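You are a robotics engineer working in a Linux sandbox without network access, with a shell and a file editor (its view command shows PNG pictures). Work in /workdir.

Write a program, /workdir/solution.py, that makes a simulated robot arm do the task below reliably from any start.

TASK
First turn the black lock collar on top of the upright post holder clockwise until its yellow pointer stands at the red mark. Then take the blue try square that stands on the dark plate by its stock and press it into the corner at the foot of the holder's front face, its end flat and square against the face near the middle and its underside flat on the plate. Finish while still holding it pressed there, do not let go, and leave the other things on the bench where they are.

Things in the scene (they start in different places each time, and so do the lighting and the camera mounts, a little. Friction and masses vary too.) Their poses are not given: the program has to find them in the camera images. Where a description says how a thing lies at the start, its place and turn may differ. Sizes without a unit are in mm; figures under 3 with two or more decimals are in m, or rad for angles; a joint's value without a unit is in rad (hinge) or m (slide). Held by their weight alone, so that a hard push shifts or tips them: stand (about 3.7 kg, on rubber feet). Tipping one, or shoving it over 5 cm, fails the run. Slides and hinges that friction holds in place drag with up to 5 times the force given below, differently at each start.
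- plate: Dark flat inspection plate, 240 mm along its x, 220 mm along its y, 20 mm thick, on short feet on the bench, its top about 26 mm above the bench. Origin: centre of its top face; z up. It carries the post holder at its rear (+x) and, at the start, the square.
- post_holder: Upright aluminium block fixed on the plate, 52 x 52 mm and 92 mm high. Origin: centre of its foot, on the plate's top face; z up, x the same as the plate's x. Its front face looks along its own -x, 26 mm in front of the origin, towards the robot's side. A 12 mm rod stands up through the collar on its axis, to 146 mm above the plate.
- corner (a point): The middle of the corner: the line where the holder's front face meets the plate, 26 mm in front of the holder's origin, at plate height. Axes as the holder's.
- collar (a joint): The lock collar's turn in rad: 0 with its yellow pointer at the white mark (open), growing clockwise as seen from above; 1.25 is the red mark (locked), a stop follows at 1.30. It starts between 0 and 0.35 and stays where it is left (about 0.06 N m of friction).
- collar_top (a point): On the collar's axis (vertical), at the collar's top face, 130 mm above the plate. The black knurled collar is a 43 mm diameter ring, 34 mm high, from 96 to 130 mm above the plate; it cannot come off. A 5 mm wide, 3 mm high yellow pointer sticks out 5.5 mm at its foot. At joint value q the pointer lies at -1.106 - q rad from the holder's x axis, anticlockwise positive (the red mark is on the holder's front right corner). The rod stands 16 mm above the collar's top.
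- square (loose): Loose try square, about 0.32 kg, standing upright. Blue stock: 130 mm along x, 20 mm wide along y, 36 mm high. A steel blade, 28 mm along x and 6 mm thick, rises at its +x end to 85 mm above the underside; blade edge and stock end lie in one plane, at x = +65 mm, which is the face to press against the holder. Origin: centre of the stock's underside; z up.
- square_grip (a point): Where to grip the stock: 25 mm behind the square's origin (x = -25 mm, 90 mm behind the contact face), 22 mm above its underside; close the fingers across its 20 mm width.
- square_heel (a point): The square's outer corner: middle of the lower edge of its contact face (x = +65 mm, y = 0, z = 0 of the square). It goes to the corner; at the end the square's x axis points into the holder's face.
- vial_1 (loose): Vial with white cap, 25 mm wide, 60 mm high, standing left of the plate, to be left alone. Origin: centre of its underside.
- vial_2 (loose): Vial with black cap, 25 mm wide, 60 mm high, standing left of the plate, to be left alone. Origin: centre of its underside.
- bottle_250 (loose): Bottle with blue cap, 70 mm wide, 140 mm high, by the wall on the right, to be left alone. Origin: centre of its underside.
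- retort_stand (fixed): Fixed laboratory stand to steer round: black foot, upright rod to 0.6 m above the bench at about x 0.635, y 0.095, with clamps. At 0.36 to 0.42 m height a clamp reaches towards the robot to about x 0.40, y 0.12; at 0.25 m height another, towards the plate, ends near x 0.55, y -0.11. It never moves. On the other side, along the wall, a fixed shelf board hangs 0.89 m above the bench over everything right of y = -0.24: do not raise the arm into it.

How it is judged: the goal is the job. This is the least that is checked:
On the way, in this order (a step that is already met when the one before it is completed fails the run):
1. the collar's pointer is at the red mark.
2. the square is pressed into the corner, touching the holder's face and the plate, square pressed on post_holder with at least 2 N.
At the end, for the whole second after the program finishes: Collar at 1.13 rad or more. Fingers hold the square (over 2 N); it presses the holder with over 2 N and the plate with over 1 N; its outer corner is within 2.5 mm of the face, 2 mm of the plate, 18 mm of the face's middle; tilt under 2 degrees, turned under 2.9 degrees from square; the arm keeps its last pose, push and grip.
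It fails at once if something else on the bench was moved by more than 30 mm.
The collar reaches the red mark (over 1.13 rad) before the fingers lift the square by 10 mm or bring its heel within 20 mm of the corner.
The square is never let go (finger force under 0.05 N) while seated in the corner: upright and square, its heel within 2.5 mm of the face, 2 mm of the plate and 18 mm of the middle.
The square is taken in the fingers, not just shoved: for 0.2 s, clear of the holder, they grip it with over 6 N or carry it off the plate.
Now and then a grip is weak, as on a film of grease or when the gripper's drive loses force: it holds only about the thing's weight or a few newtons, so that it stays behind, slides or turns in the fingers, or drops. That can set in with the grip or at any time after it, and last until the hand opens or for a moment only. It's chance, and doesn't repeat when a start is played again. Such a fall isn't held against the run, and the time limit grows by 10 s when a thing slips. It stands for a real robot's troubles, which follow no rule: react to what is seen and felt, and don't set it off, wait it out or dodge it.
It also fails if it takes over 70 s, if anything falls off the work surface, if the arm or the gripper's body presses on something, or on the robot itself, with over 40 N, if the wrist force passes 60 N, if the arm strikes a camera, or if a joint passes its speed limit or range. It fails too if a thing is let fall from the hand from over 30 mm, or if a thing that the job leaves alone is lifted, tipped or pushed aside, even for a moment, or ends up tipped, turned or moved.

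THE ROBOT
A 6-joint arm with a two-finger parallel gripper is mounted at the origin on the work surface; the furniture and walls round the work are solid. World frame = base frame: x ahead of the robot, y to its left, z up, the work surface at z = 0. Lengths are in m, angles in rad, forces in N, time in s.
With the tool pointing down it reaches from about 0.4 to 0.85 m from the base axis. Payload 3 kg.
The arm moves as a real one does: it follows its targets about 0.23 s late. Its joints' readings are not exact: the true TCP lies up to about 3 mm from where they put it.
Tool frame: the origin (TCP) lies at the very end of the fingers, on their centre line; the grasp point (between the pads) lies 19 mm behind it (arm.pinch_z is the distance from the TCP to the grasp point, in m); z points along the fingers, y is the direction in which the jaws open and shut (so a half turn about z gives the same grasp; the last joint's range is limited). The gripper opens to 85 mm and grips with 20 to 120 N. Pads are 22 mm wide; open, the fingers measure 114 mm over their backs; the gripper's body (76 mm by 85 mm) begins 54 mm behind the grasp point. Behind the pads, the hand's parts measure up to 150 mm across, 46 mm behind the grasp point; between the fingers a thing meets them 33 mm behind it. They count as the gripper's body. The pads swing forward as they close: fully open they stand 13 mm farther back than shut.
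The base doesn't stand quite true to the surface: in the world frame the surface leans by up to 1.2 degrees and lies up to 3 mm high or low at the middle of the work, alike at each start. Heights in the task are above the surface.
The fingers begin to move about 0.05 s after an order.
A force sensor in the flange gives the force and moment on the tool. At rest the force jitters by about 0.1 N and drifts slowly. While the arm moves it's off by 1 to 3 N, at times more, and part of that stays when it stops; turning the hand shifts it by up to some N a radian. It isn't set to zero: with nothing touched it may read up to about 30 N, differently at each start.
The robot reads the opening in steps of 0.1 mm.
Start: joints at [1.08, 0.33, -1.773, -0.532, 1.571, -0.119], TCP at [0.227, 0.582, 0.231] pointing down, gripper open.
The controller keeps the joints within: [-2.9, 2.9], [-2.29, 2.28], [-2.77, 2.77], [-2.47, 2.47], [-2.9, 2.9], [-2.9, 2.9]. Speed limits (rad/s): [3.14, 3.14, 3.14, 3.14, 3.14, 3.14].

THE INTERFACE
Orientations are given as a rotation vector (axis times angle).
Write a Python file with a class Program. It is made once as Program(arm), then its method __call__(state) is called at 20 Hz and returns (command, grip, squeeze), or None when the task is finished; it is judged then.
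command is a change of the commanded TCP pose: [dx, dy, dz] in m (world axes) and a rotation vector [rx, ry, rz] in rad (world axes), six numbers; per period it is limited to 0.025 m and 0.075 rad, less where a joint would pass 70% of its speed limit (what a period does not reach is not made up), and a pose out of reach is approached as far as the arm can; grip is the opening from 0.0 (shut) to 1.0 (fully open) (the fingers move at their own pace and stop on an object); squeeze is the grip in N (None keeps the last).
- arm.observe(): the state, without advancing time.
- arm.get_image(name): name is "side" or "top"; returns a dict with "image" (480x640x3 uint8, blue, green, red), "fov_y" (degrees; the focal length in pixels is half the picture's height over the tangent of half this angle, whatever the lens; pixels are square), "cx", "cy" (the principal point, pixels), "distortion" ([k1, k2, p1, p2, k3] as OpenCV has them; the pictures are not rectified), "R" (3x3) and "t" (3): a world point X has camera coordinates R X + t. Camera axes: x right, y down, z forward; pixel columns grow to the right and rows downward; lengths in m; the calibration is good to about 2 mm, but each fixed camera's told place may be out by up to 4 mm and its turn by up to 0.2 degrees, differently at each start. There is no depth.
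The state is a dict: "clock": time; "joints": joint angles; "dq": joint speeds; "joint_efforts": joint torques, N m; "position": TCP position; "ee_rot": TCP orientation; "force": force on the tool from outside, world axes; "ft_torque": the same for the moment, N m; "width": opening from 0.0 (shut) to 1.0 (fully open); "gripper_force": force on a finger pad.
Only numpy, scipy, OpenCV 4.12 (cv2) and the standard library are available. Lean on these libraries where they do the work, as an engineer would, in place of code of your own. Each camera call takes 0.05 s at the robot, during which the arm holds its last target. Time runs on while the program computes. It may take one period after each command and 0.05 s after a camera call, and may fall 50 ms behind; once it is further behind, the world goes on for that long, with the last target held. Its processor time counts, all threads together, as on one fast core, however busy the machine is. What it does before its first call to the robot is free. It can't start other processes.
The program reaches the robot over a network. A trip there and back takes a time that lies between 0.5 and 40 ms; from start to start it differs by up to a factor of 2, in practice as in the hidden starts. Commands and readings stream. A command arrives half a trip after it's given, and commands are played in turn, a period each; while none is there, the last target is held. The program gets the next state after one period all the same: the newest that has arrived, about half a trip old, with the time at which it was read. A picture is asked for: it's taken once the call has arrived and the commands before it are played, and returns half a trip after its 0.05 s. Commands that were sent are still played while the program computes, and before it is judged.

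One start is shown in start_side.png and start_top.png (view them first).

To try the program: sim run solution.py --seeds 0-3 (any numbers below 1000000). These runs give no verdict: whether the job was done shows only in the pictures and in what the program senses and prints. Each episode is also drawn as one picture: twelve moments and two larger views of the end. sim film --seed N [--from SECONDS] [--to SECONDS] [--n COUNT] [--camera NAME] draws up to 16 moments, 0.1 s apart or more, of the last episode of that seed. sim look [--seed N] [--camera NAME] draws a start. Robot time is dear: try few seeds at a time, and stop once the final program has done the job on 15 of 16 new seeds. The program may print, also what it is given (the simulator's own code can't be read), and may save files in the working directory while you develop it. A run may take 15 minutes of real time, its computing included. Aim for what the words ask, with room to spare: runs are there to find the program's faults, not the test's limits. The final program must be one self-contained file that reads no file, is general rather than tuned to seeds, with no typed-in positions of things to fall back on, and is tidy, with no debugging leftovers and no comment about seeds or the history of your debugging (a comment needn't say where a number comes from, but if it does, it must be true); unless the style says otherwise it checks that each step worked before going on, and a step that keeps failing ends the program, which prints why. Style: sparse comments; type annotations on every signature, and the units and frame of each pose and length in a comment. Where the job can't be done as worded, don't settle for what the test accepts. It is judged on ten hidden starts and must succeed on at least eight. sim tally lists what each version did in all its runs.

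View /workdir/start_side.png

View /workdir/start_top.png

```bash
cd /workdir; ls -la; sim --help; python3 --version; nproc
```

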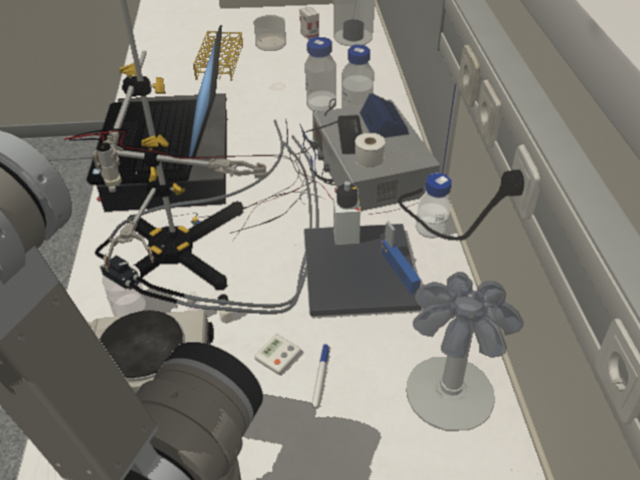

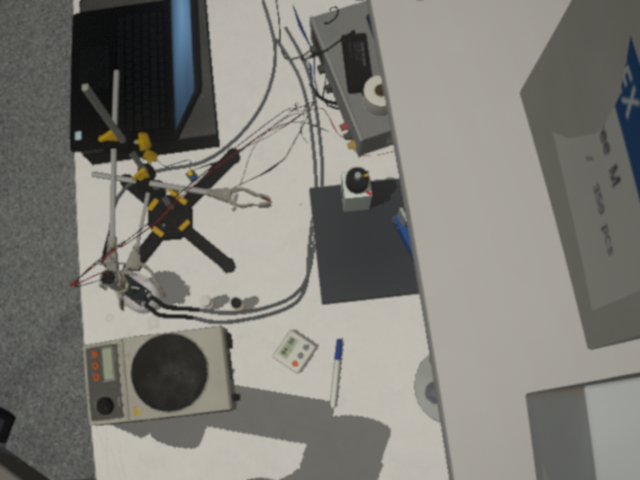

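```text
total 752
drwxr-xr-x  3 agent agent   4096 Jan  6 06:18 .
drwxr-xr-x 23 root  root    4096 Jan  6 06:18 ..
drwxr-xr-x  2 agent agent   4096 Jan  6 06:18 pics
-rw-r--r--  1 agent agent 406056 Jan  1  1970 start_side.png
-rw-r--r--  1 agent agent 346199 Jan  1  1970 start_top.png
usage: sim [-h] {run,look,film,tally} ...

positional arguments:
  {run,look,film,tally}

options:
  -h, --help            show this help message and exit
Python 3.13.15
4
```

```bash
cd /workdir; for c in run look film tally; do sim $c --help; done; ls pics; sim tally
```

```text
usage: sim run [-h] [--seeds SEEDS] [--film] program

positional arguments:
  program

options:
  -h, --help     show this help message and exit
  --seeds SEEDS
  --film
usage: sim look [-h] [--seed SEED] [--camera CAMERA]

options:
  -h, --help       show this help message and exit
  --seed SEED
  --camera CAMERA
usage: sim film [-h] [--seed SEED] [--from START] [--to STOP] [--n N]
                [--camera CAMERA]

options:
  -h, --help       show this help message and exit
  --seed SEED
  --from START
  --to STOP
  --n N
  --camera CAMERA
usage: sim tally [-h] [program]

positional arguments:
  program

options:
  -h, --help  show this help message and exit
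no runs yet
```

```bash
cd /workdir; for s in 0 1 2 3; do sim look --seed $s; done; ls -la pics
```

```text
picture: /workdir/pics/look_1.png
picture: /workdir/pics/look_2.png
picture: /workdir/pics/look_3.png
picture: /workdir/pics/look_4.png
total 1640
drwxr-xr-x 2 agent agent   4096 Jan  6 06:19 .
drwxr-xr-x 3 agent agent   4096 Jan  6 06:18 ..
-rw-r--r-- 1 agent agent 412499 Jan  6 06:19 look_1.png
-rw-r--r-- 1 agent agent 415698 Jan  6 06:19 look_2.png
-rw-r--r-- 1 agent agent 414229 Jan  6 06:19 look_3.png
-rw-r--r-- 1 agent agent 418984 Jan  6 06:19 look_4.png
```

View /workdir/pics/look_1.png

View /workdir/pics/look_2.png

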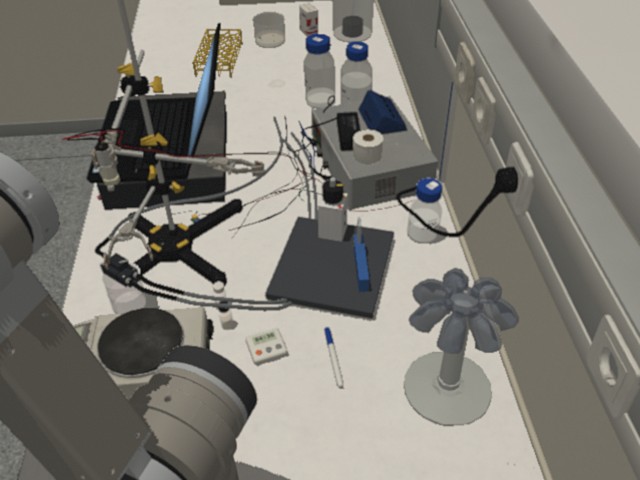

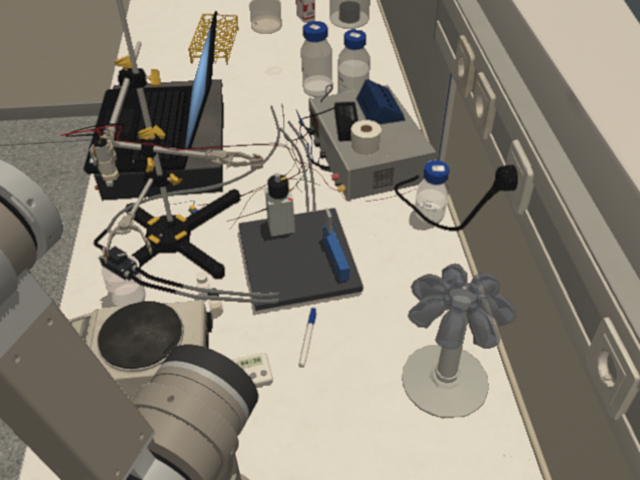

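```bash
cd /workdir; mkdir -p data; cat > capture.py <<'E'
import pickle, time, os, numpy as np
class Program:
    def __init__(self, arm):
        self.arm=arm
        d={n:arm.get_image(n) for n in ("side","top")}
        d['side2']=arm.get_image('side')
        d['state']=arm.observe()
        n=len(os.listdir('/workdir/data'))
        pickle.dump(d,open(f'/workdir/data/c{n}.pkl','wb'))
        print(n, arm.pinch_z, [a for a in dir(arm) if not a.startswith('_')])
        if n==0:
            print(d['state'])
            for k in ('side','top'): print({a:b for a,b in d[k].items() if a!='image'})
    def __call__(self,s): return None
E
time sim run capture.py --seeds 0-0; ls data pics
```

```text
seed 0: ran (1.5 s)
  peaks (forces smoothed over 0.04 s; joint_speed as a share of its limit): {'wrist_N': 0.02, 'joint_speed': 0.0}
  printed:
    0 0.0187 ['PlanningError', 'get_image', 'observe', 'pinch_z']
    {'clock': 0.1917, 'joints': array([ 1.07989737,  0.33038649, -1.77327279, -0.53167043,  1.57080031,
           -0.11900261]), 'dq': array([-4.16363911e-04, -3.65397543e-04, -8.84297218e-04, -1.22766520e-03,
           -4.85540948e-05,  1.60933221e-04]), 'joint_efforts': array([ 1.20198410e-01, -5.20883334e+01,  2.28356285e+01, -5.61794274e+00,
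           -7.11385959e-03,  4.12070959e-04]), 'position': array([0.22701133, 0.58206057, 0.23073167]), 'ee_rot': array([ 2.59339106e+00,  1.77214106e+00, -1.66374672e-03]), 'force': array([  4.41161296,   7.66951835, -12.77534408]), 'ft_torque': array([ 0.17345954, -0.25487238, -0.08997934]), 'gripper_force': 0.0, 'width': 0.9998126463700234}
    {'fov_y': 39.44376150388727, 'cx': 322.93221663571205, 'cy': 231.08688713738536, 'distortion': array([0.03423534, 0.        , 0.        , 0.        , 0.        ]), 'R': array([[-0.09393091, -0.99521042, -0.02707768],
           [-0.67018113,  0.08331974, -0.73750598],
           [ 0.73622975, -0.05112766, -0.67479754]]), 't': array([-0.16917467,  0.44728677,  1.01448225])}
    {'fov_y': 37.38666342198147, 'cx': 323.6742297477722, 'cy': 229.56020127315142, 'distortion': array([-0.21465006,  0.        ,  0.        ,  0.        ,  0.        ]), 'R': array([[-0.13832955, -0.99032737, -0.0108002 ],
           [-0.95755491,  0.13652051, -0.25387152],
           [ 0.25289037, -0.02477615, -0.96717765]]), 't': array([-0.11545988,  0.56283253,  1.28910978])}
1 run
data:
c0.pkl

pics:
look_1.png
look_2.png
look_3.png
look_4.png

real	0m8.516s
user	0m0.048s
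sys	0m0.008s
```

```bash
cd /workdir; sed -i 's/n=len(os.listdir(.\/workdir\/data.))/n=len(os.listdir("\/workdir\/data"))/' capture.py; for s in $(seq 1 15); do sim run capture.py --seeds $s-$s | head -1; done; ls data
cat > mont.py <<'E'
import pickle,cv2,numpy as np
def proj(c,X):
    f=240/np.tan(np.radians(c['fov_y'])/2)
    K=np.array([[f,0,c['cx']],[0,f,c['cy']],[0,0,1]])
    return cv2.projectPoints(np.array(X,float).reshape(-1,3),cv2.Rodrigues(c['R'])[0],c['t'],K,c['distortion'])[0].reshape(-1,2)
for cam in('side','top'):
    T=[]
    for i in range(16):
        c=pickle.load(open(f'data/c{i}.pkl','rb'))[cam]
        u,v=proj(c,[0.58,-0.2,0.05])[0].astype(int)
        T.append(cv2.resize(c['image'][v-100:v+100,u-110:u+110],None,fx=2,fy=2,interpolation=cv2.INTER_CUBIC))
        if i<3: print(cam,-c['R'].T@c['t'],c['fov_y'],c['distortion'])
    cv2.imwrite(f'm_{cam}.png',np.vstack([np.hstack(T[r*4:r*4+4]) for r in range(4)]))
E
python3 mont.py
```

```text
seed 1: ran (1.5 s)
seed 2: ran (1.51 s)
seed 3: ran (1.51 s)
seed 4: ran (1.5 s)
seed 5: ran (1.52 s)
seed 6: ran (1.51 s)
seed 7: ran (1.52 s)
seed 8: ran (1.57 s, 0.07 s of it while the program computed)
seed 9: ran (1.5 s)
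seed 10: ran (1.49 s)
seed 11: ran (1.49 s)
seed 12: ran (1.49 s)
seed 13: ran (1.49 s)
seed 14: ran (1.49 s)
seed 15: ran (1.52 s)
c0.pkl
c1.pkl
c10.pkl
c11.pkl
c12.pkl
c13.pkl
c14.pkl
c15.pkl
c2.pkl
c3.pkl
c4.pkl
c5.pkl
c6.pkl
c7.pkl
c8.pkl
c9.pkl
side [-0.46301959 -0.15376411  1.00986594] 39.44376150388727 [0.03423534 0.         0.         0.         0.        ]
side [-0.44565641 -0.14882813  1.03300968] 39.44376150388727 [0.03423534 0.         0.         0.         0.        ]
side [-0.44109318 -0.15505245  1.02770371] 39.44376150388727 [0.03423534 0.         0.         0.         0.        ]
top [ 0.1969681  -0.15924209  1.38843833] 37.38666342198147 [-0.21465006  0.          0.          0.          0.        ]
top [ 0.1992388  -0.1706539   1.38542793] 37.38666342198147 [-0.21465006  0.          0.          0.          0.        ]
top [ 0.18356941 -0.17752541  1.41187524] 37.38666342198147 [-0.21465006  0.          0.          0.          0.        ]
```

View /workdir/m_side.png

View /workdir/m_top.png

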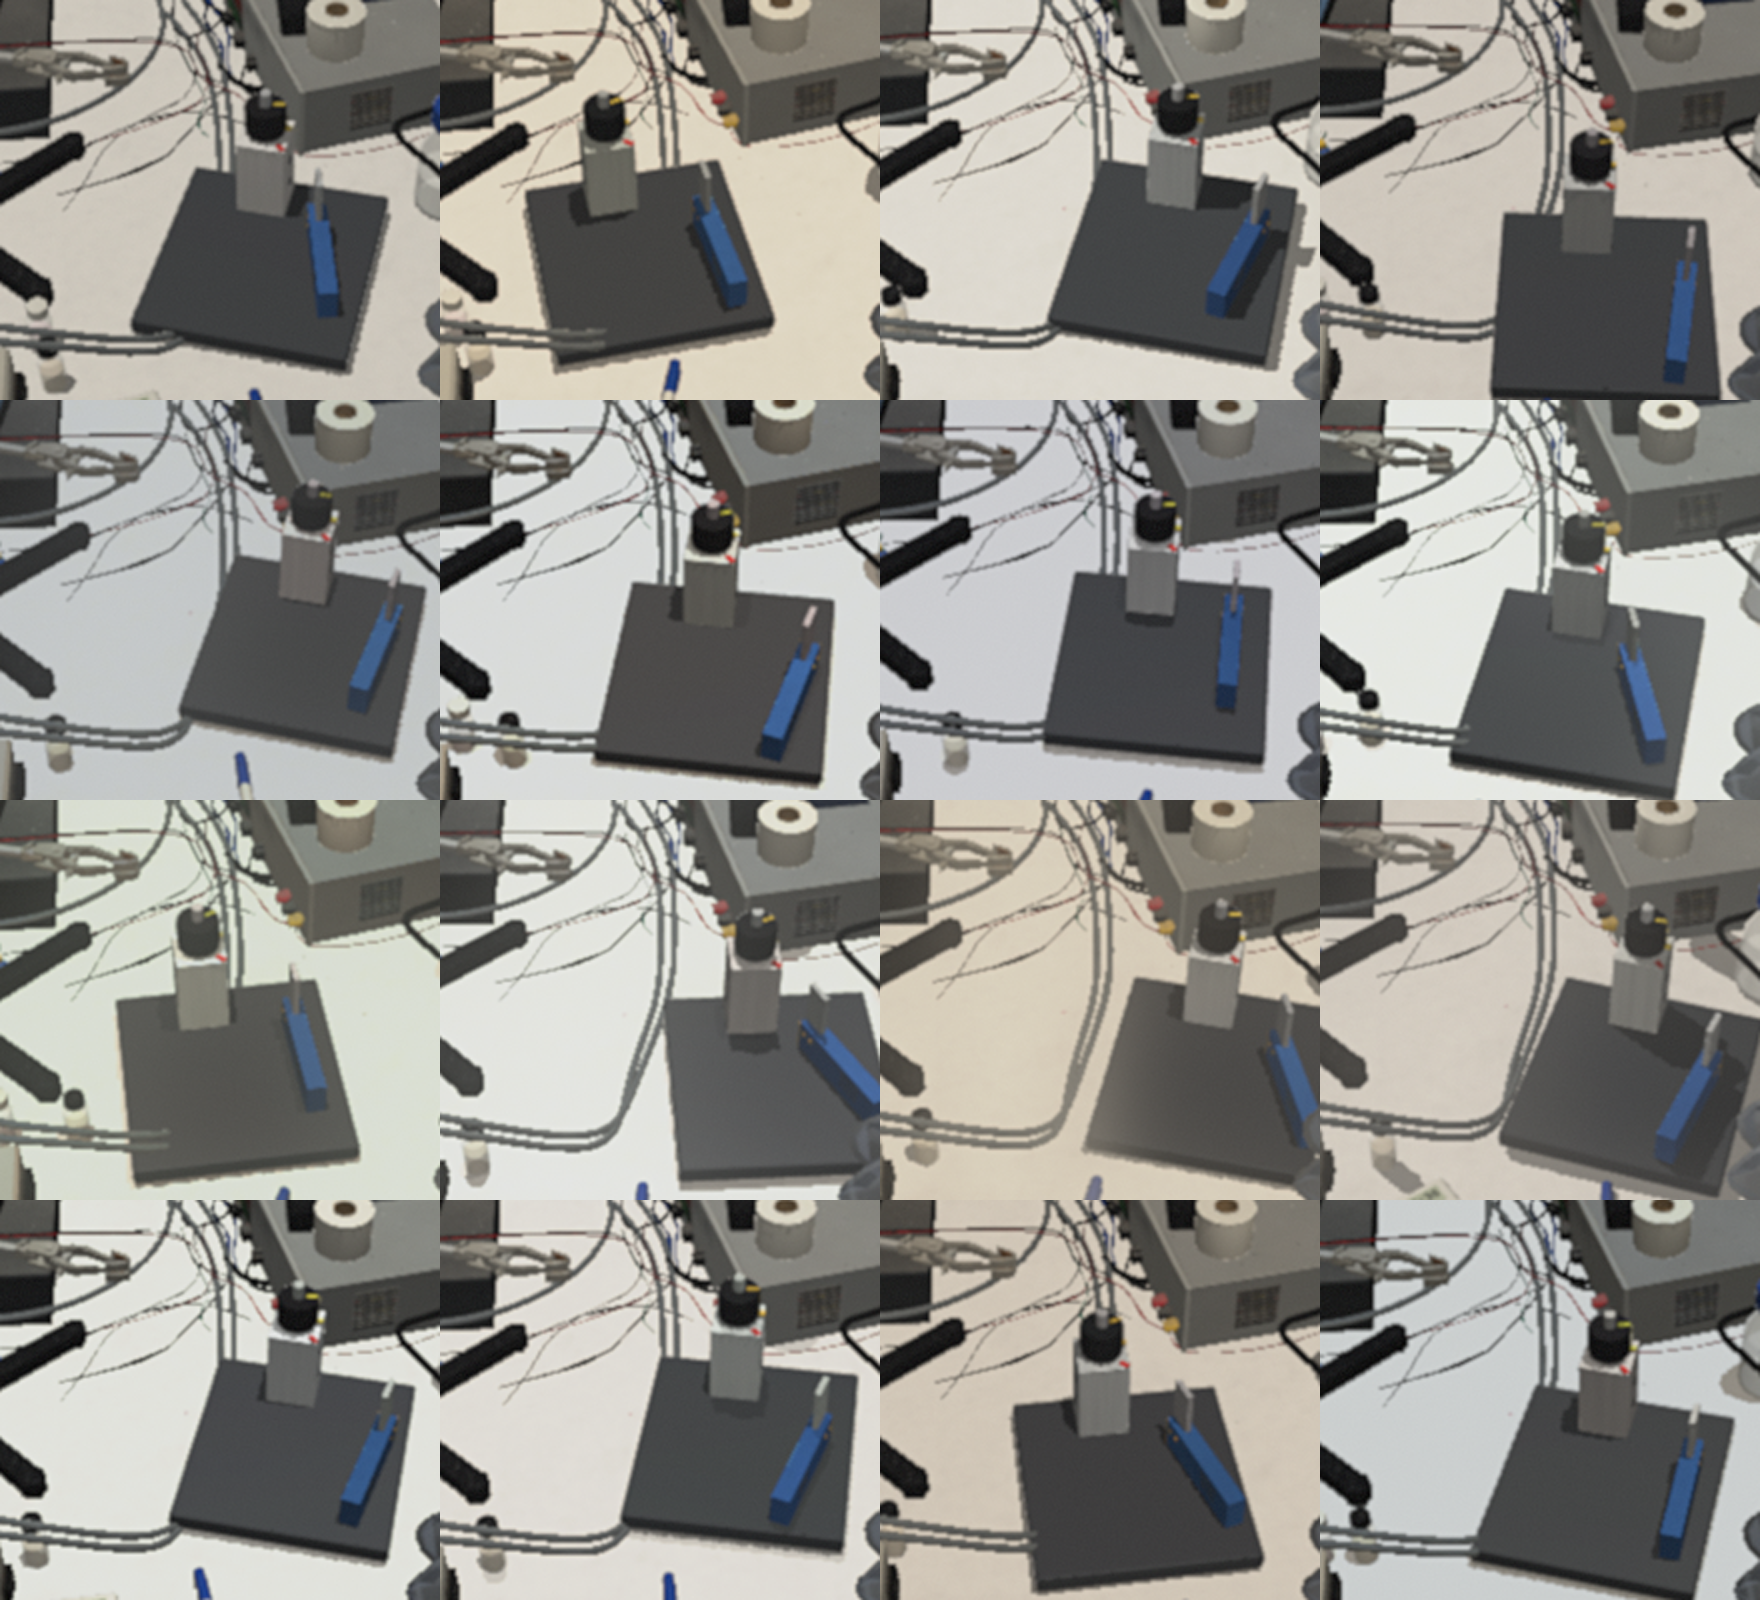

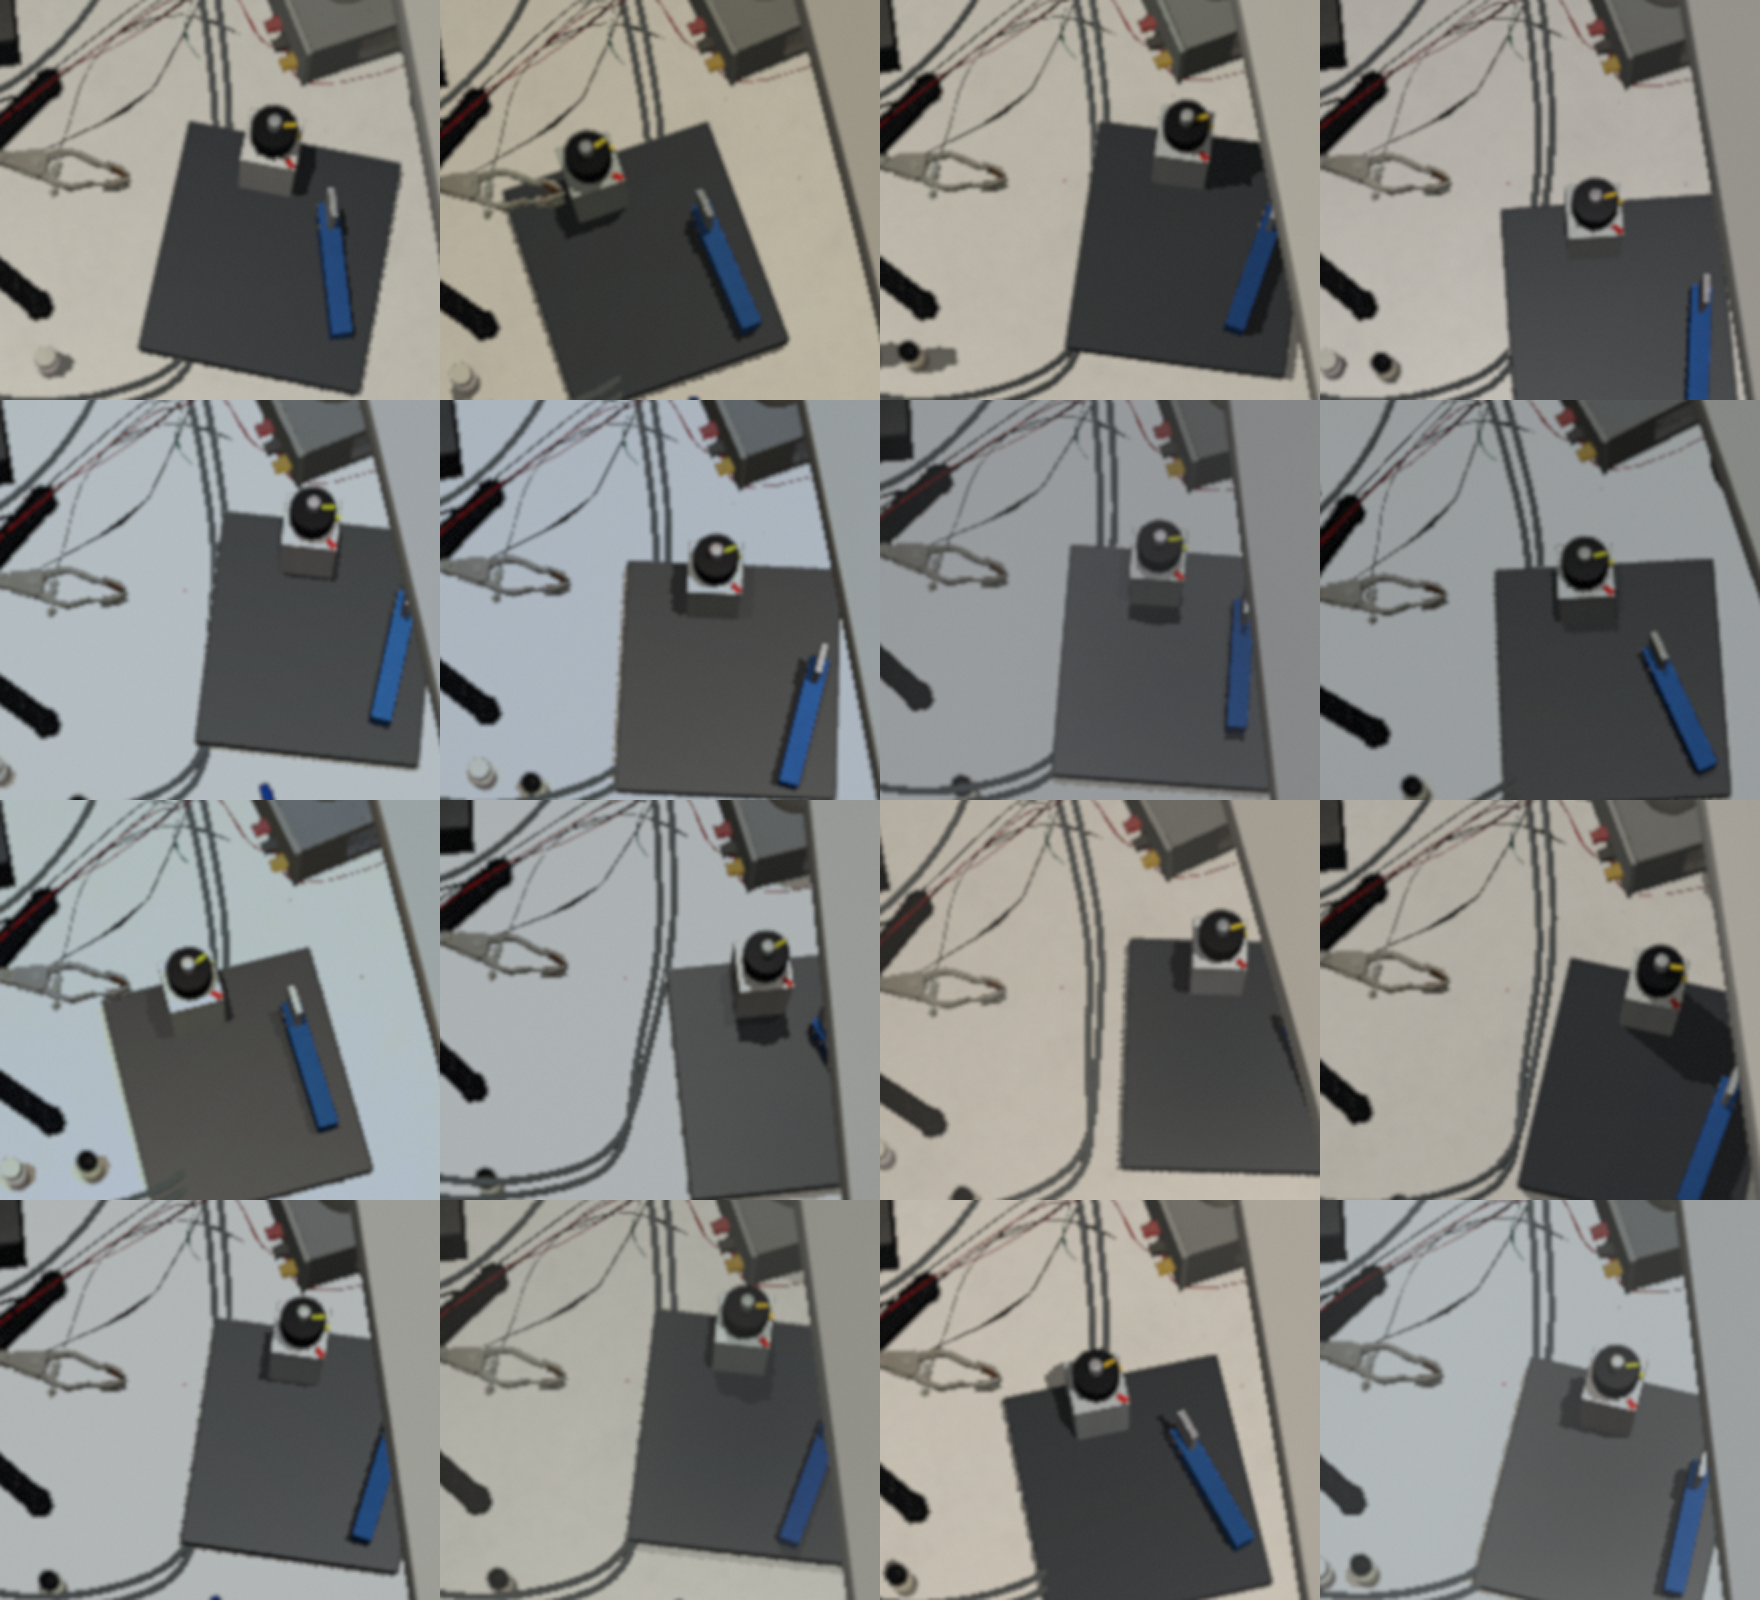

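```bash
cd /workdir; cat > z.py <<'E'
import pickle,cv2,numpy as np
from mont import proj
T=[]
for i,(du,dv) in ((0,(30,0)),(9,(70,20)),(10,(70,20))):
    R=[]
    for cam in('side','top'):
        c=pickle.load(open(f'data/c{i}.pkl','rb'))[cam]
        u,v=proj(c,[0.58,-0.2,0.05])[0].astype(int)+[du,dv]
        R.append(cv2.resize(c['image'][v-75:v+75,u-60:u+60],None,fx=5,fy=5,interpolation=cv2.INTER_CUBIC))
    T.append(np.vstack(R))
cv2.imwrite('z.png',np.hstack(T))
E
python3 z.py >/dev/null
```

View /workdir/z.png

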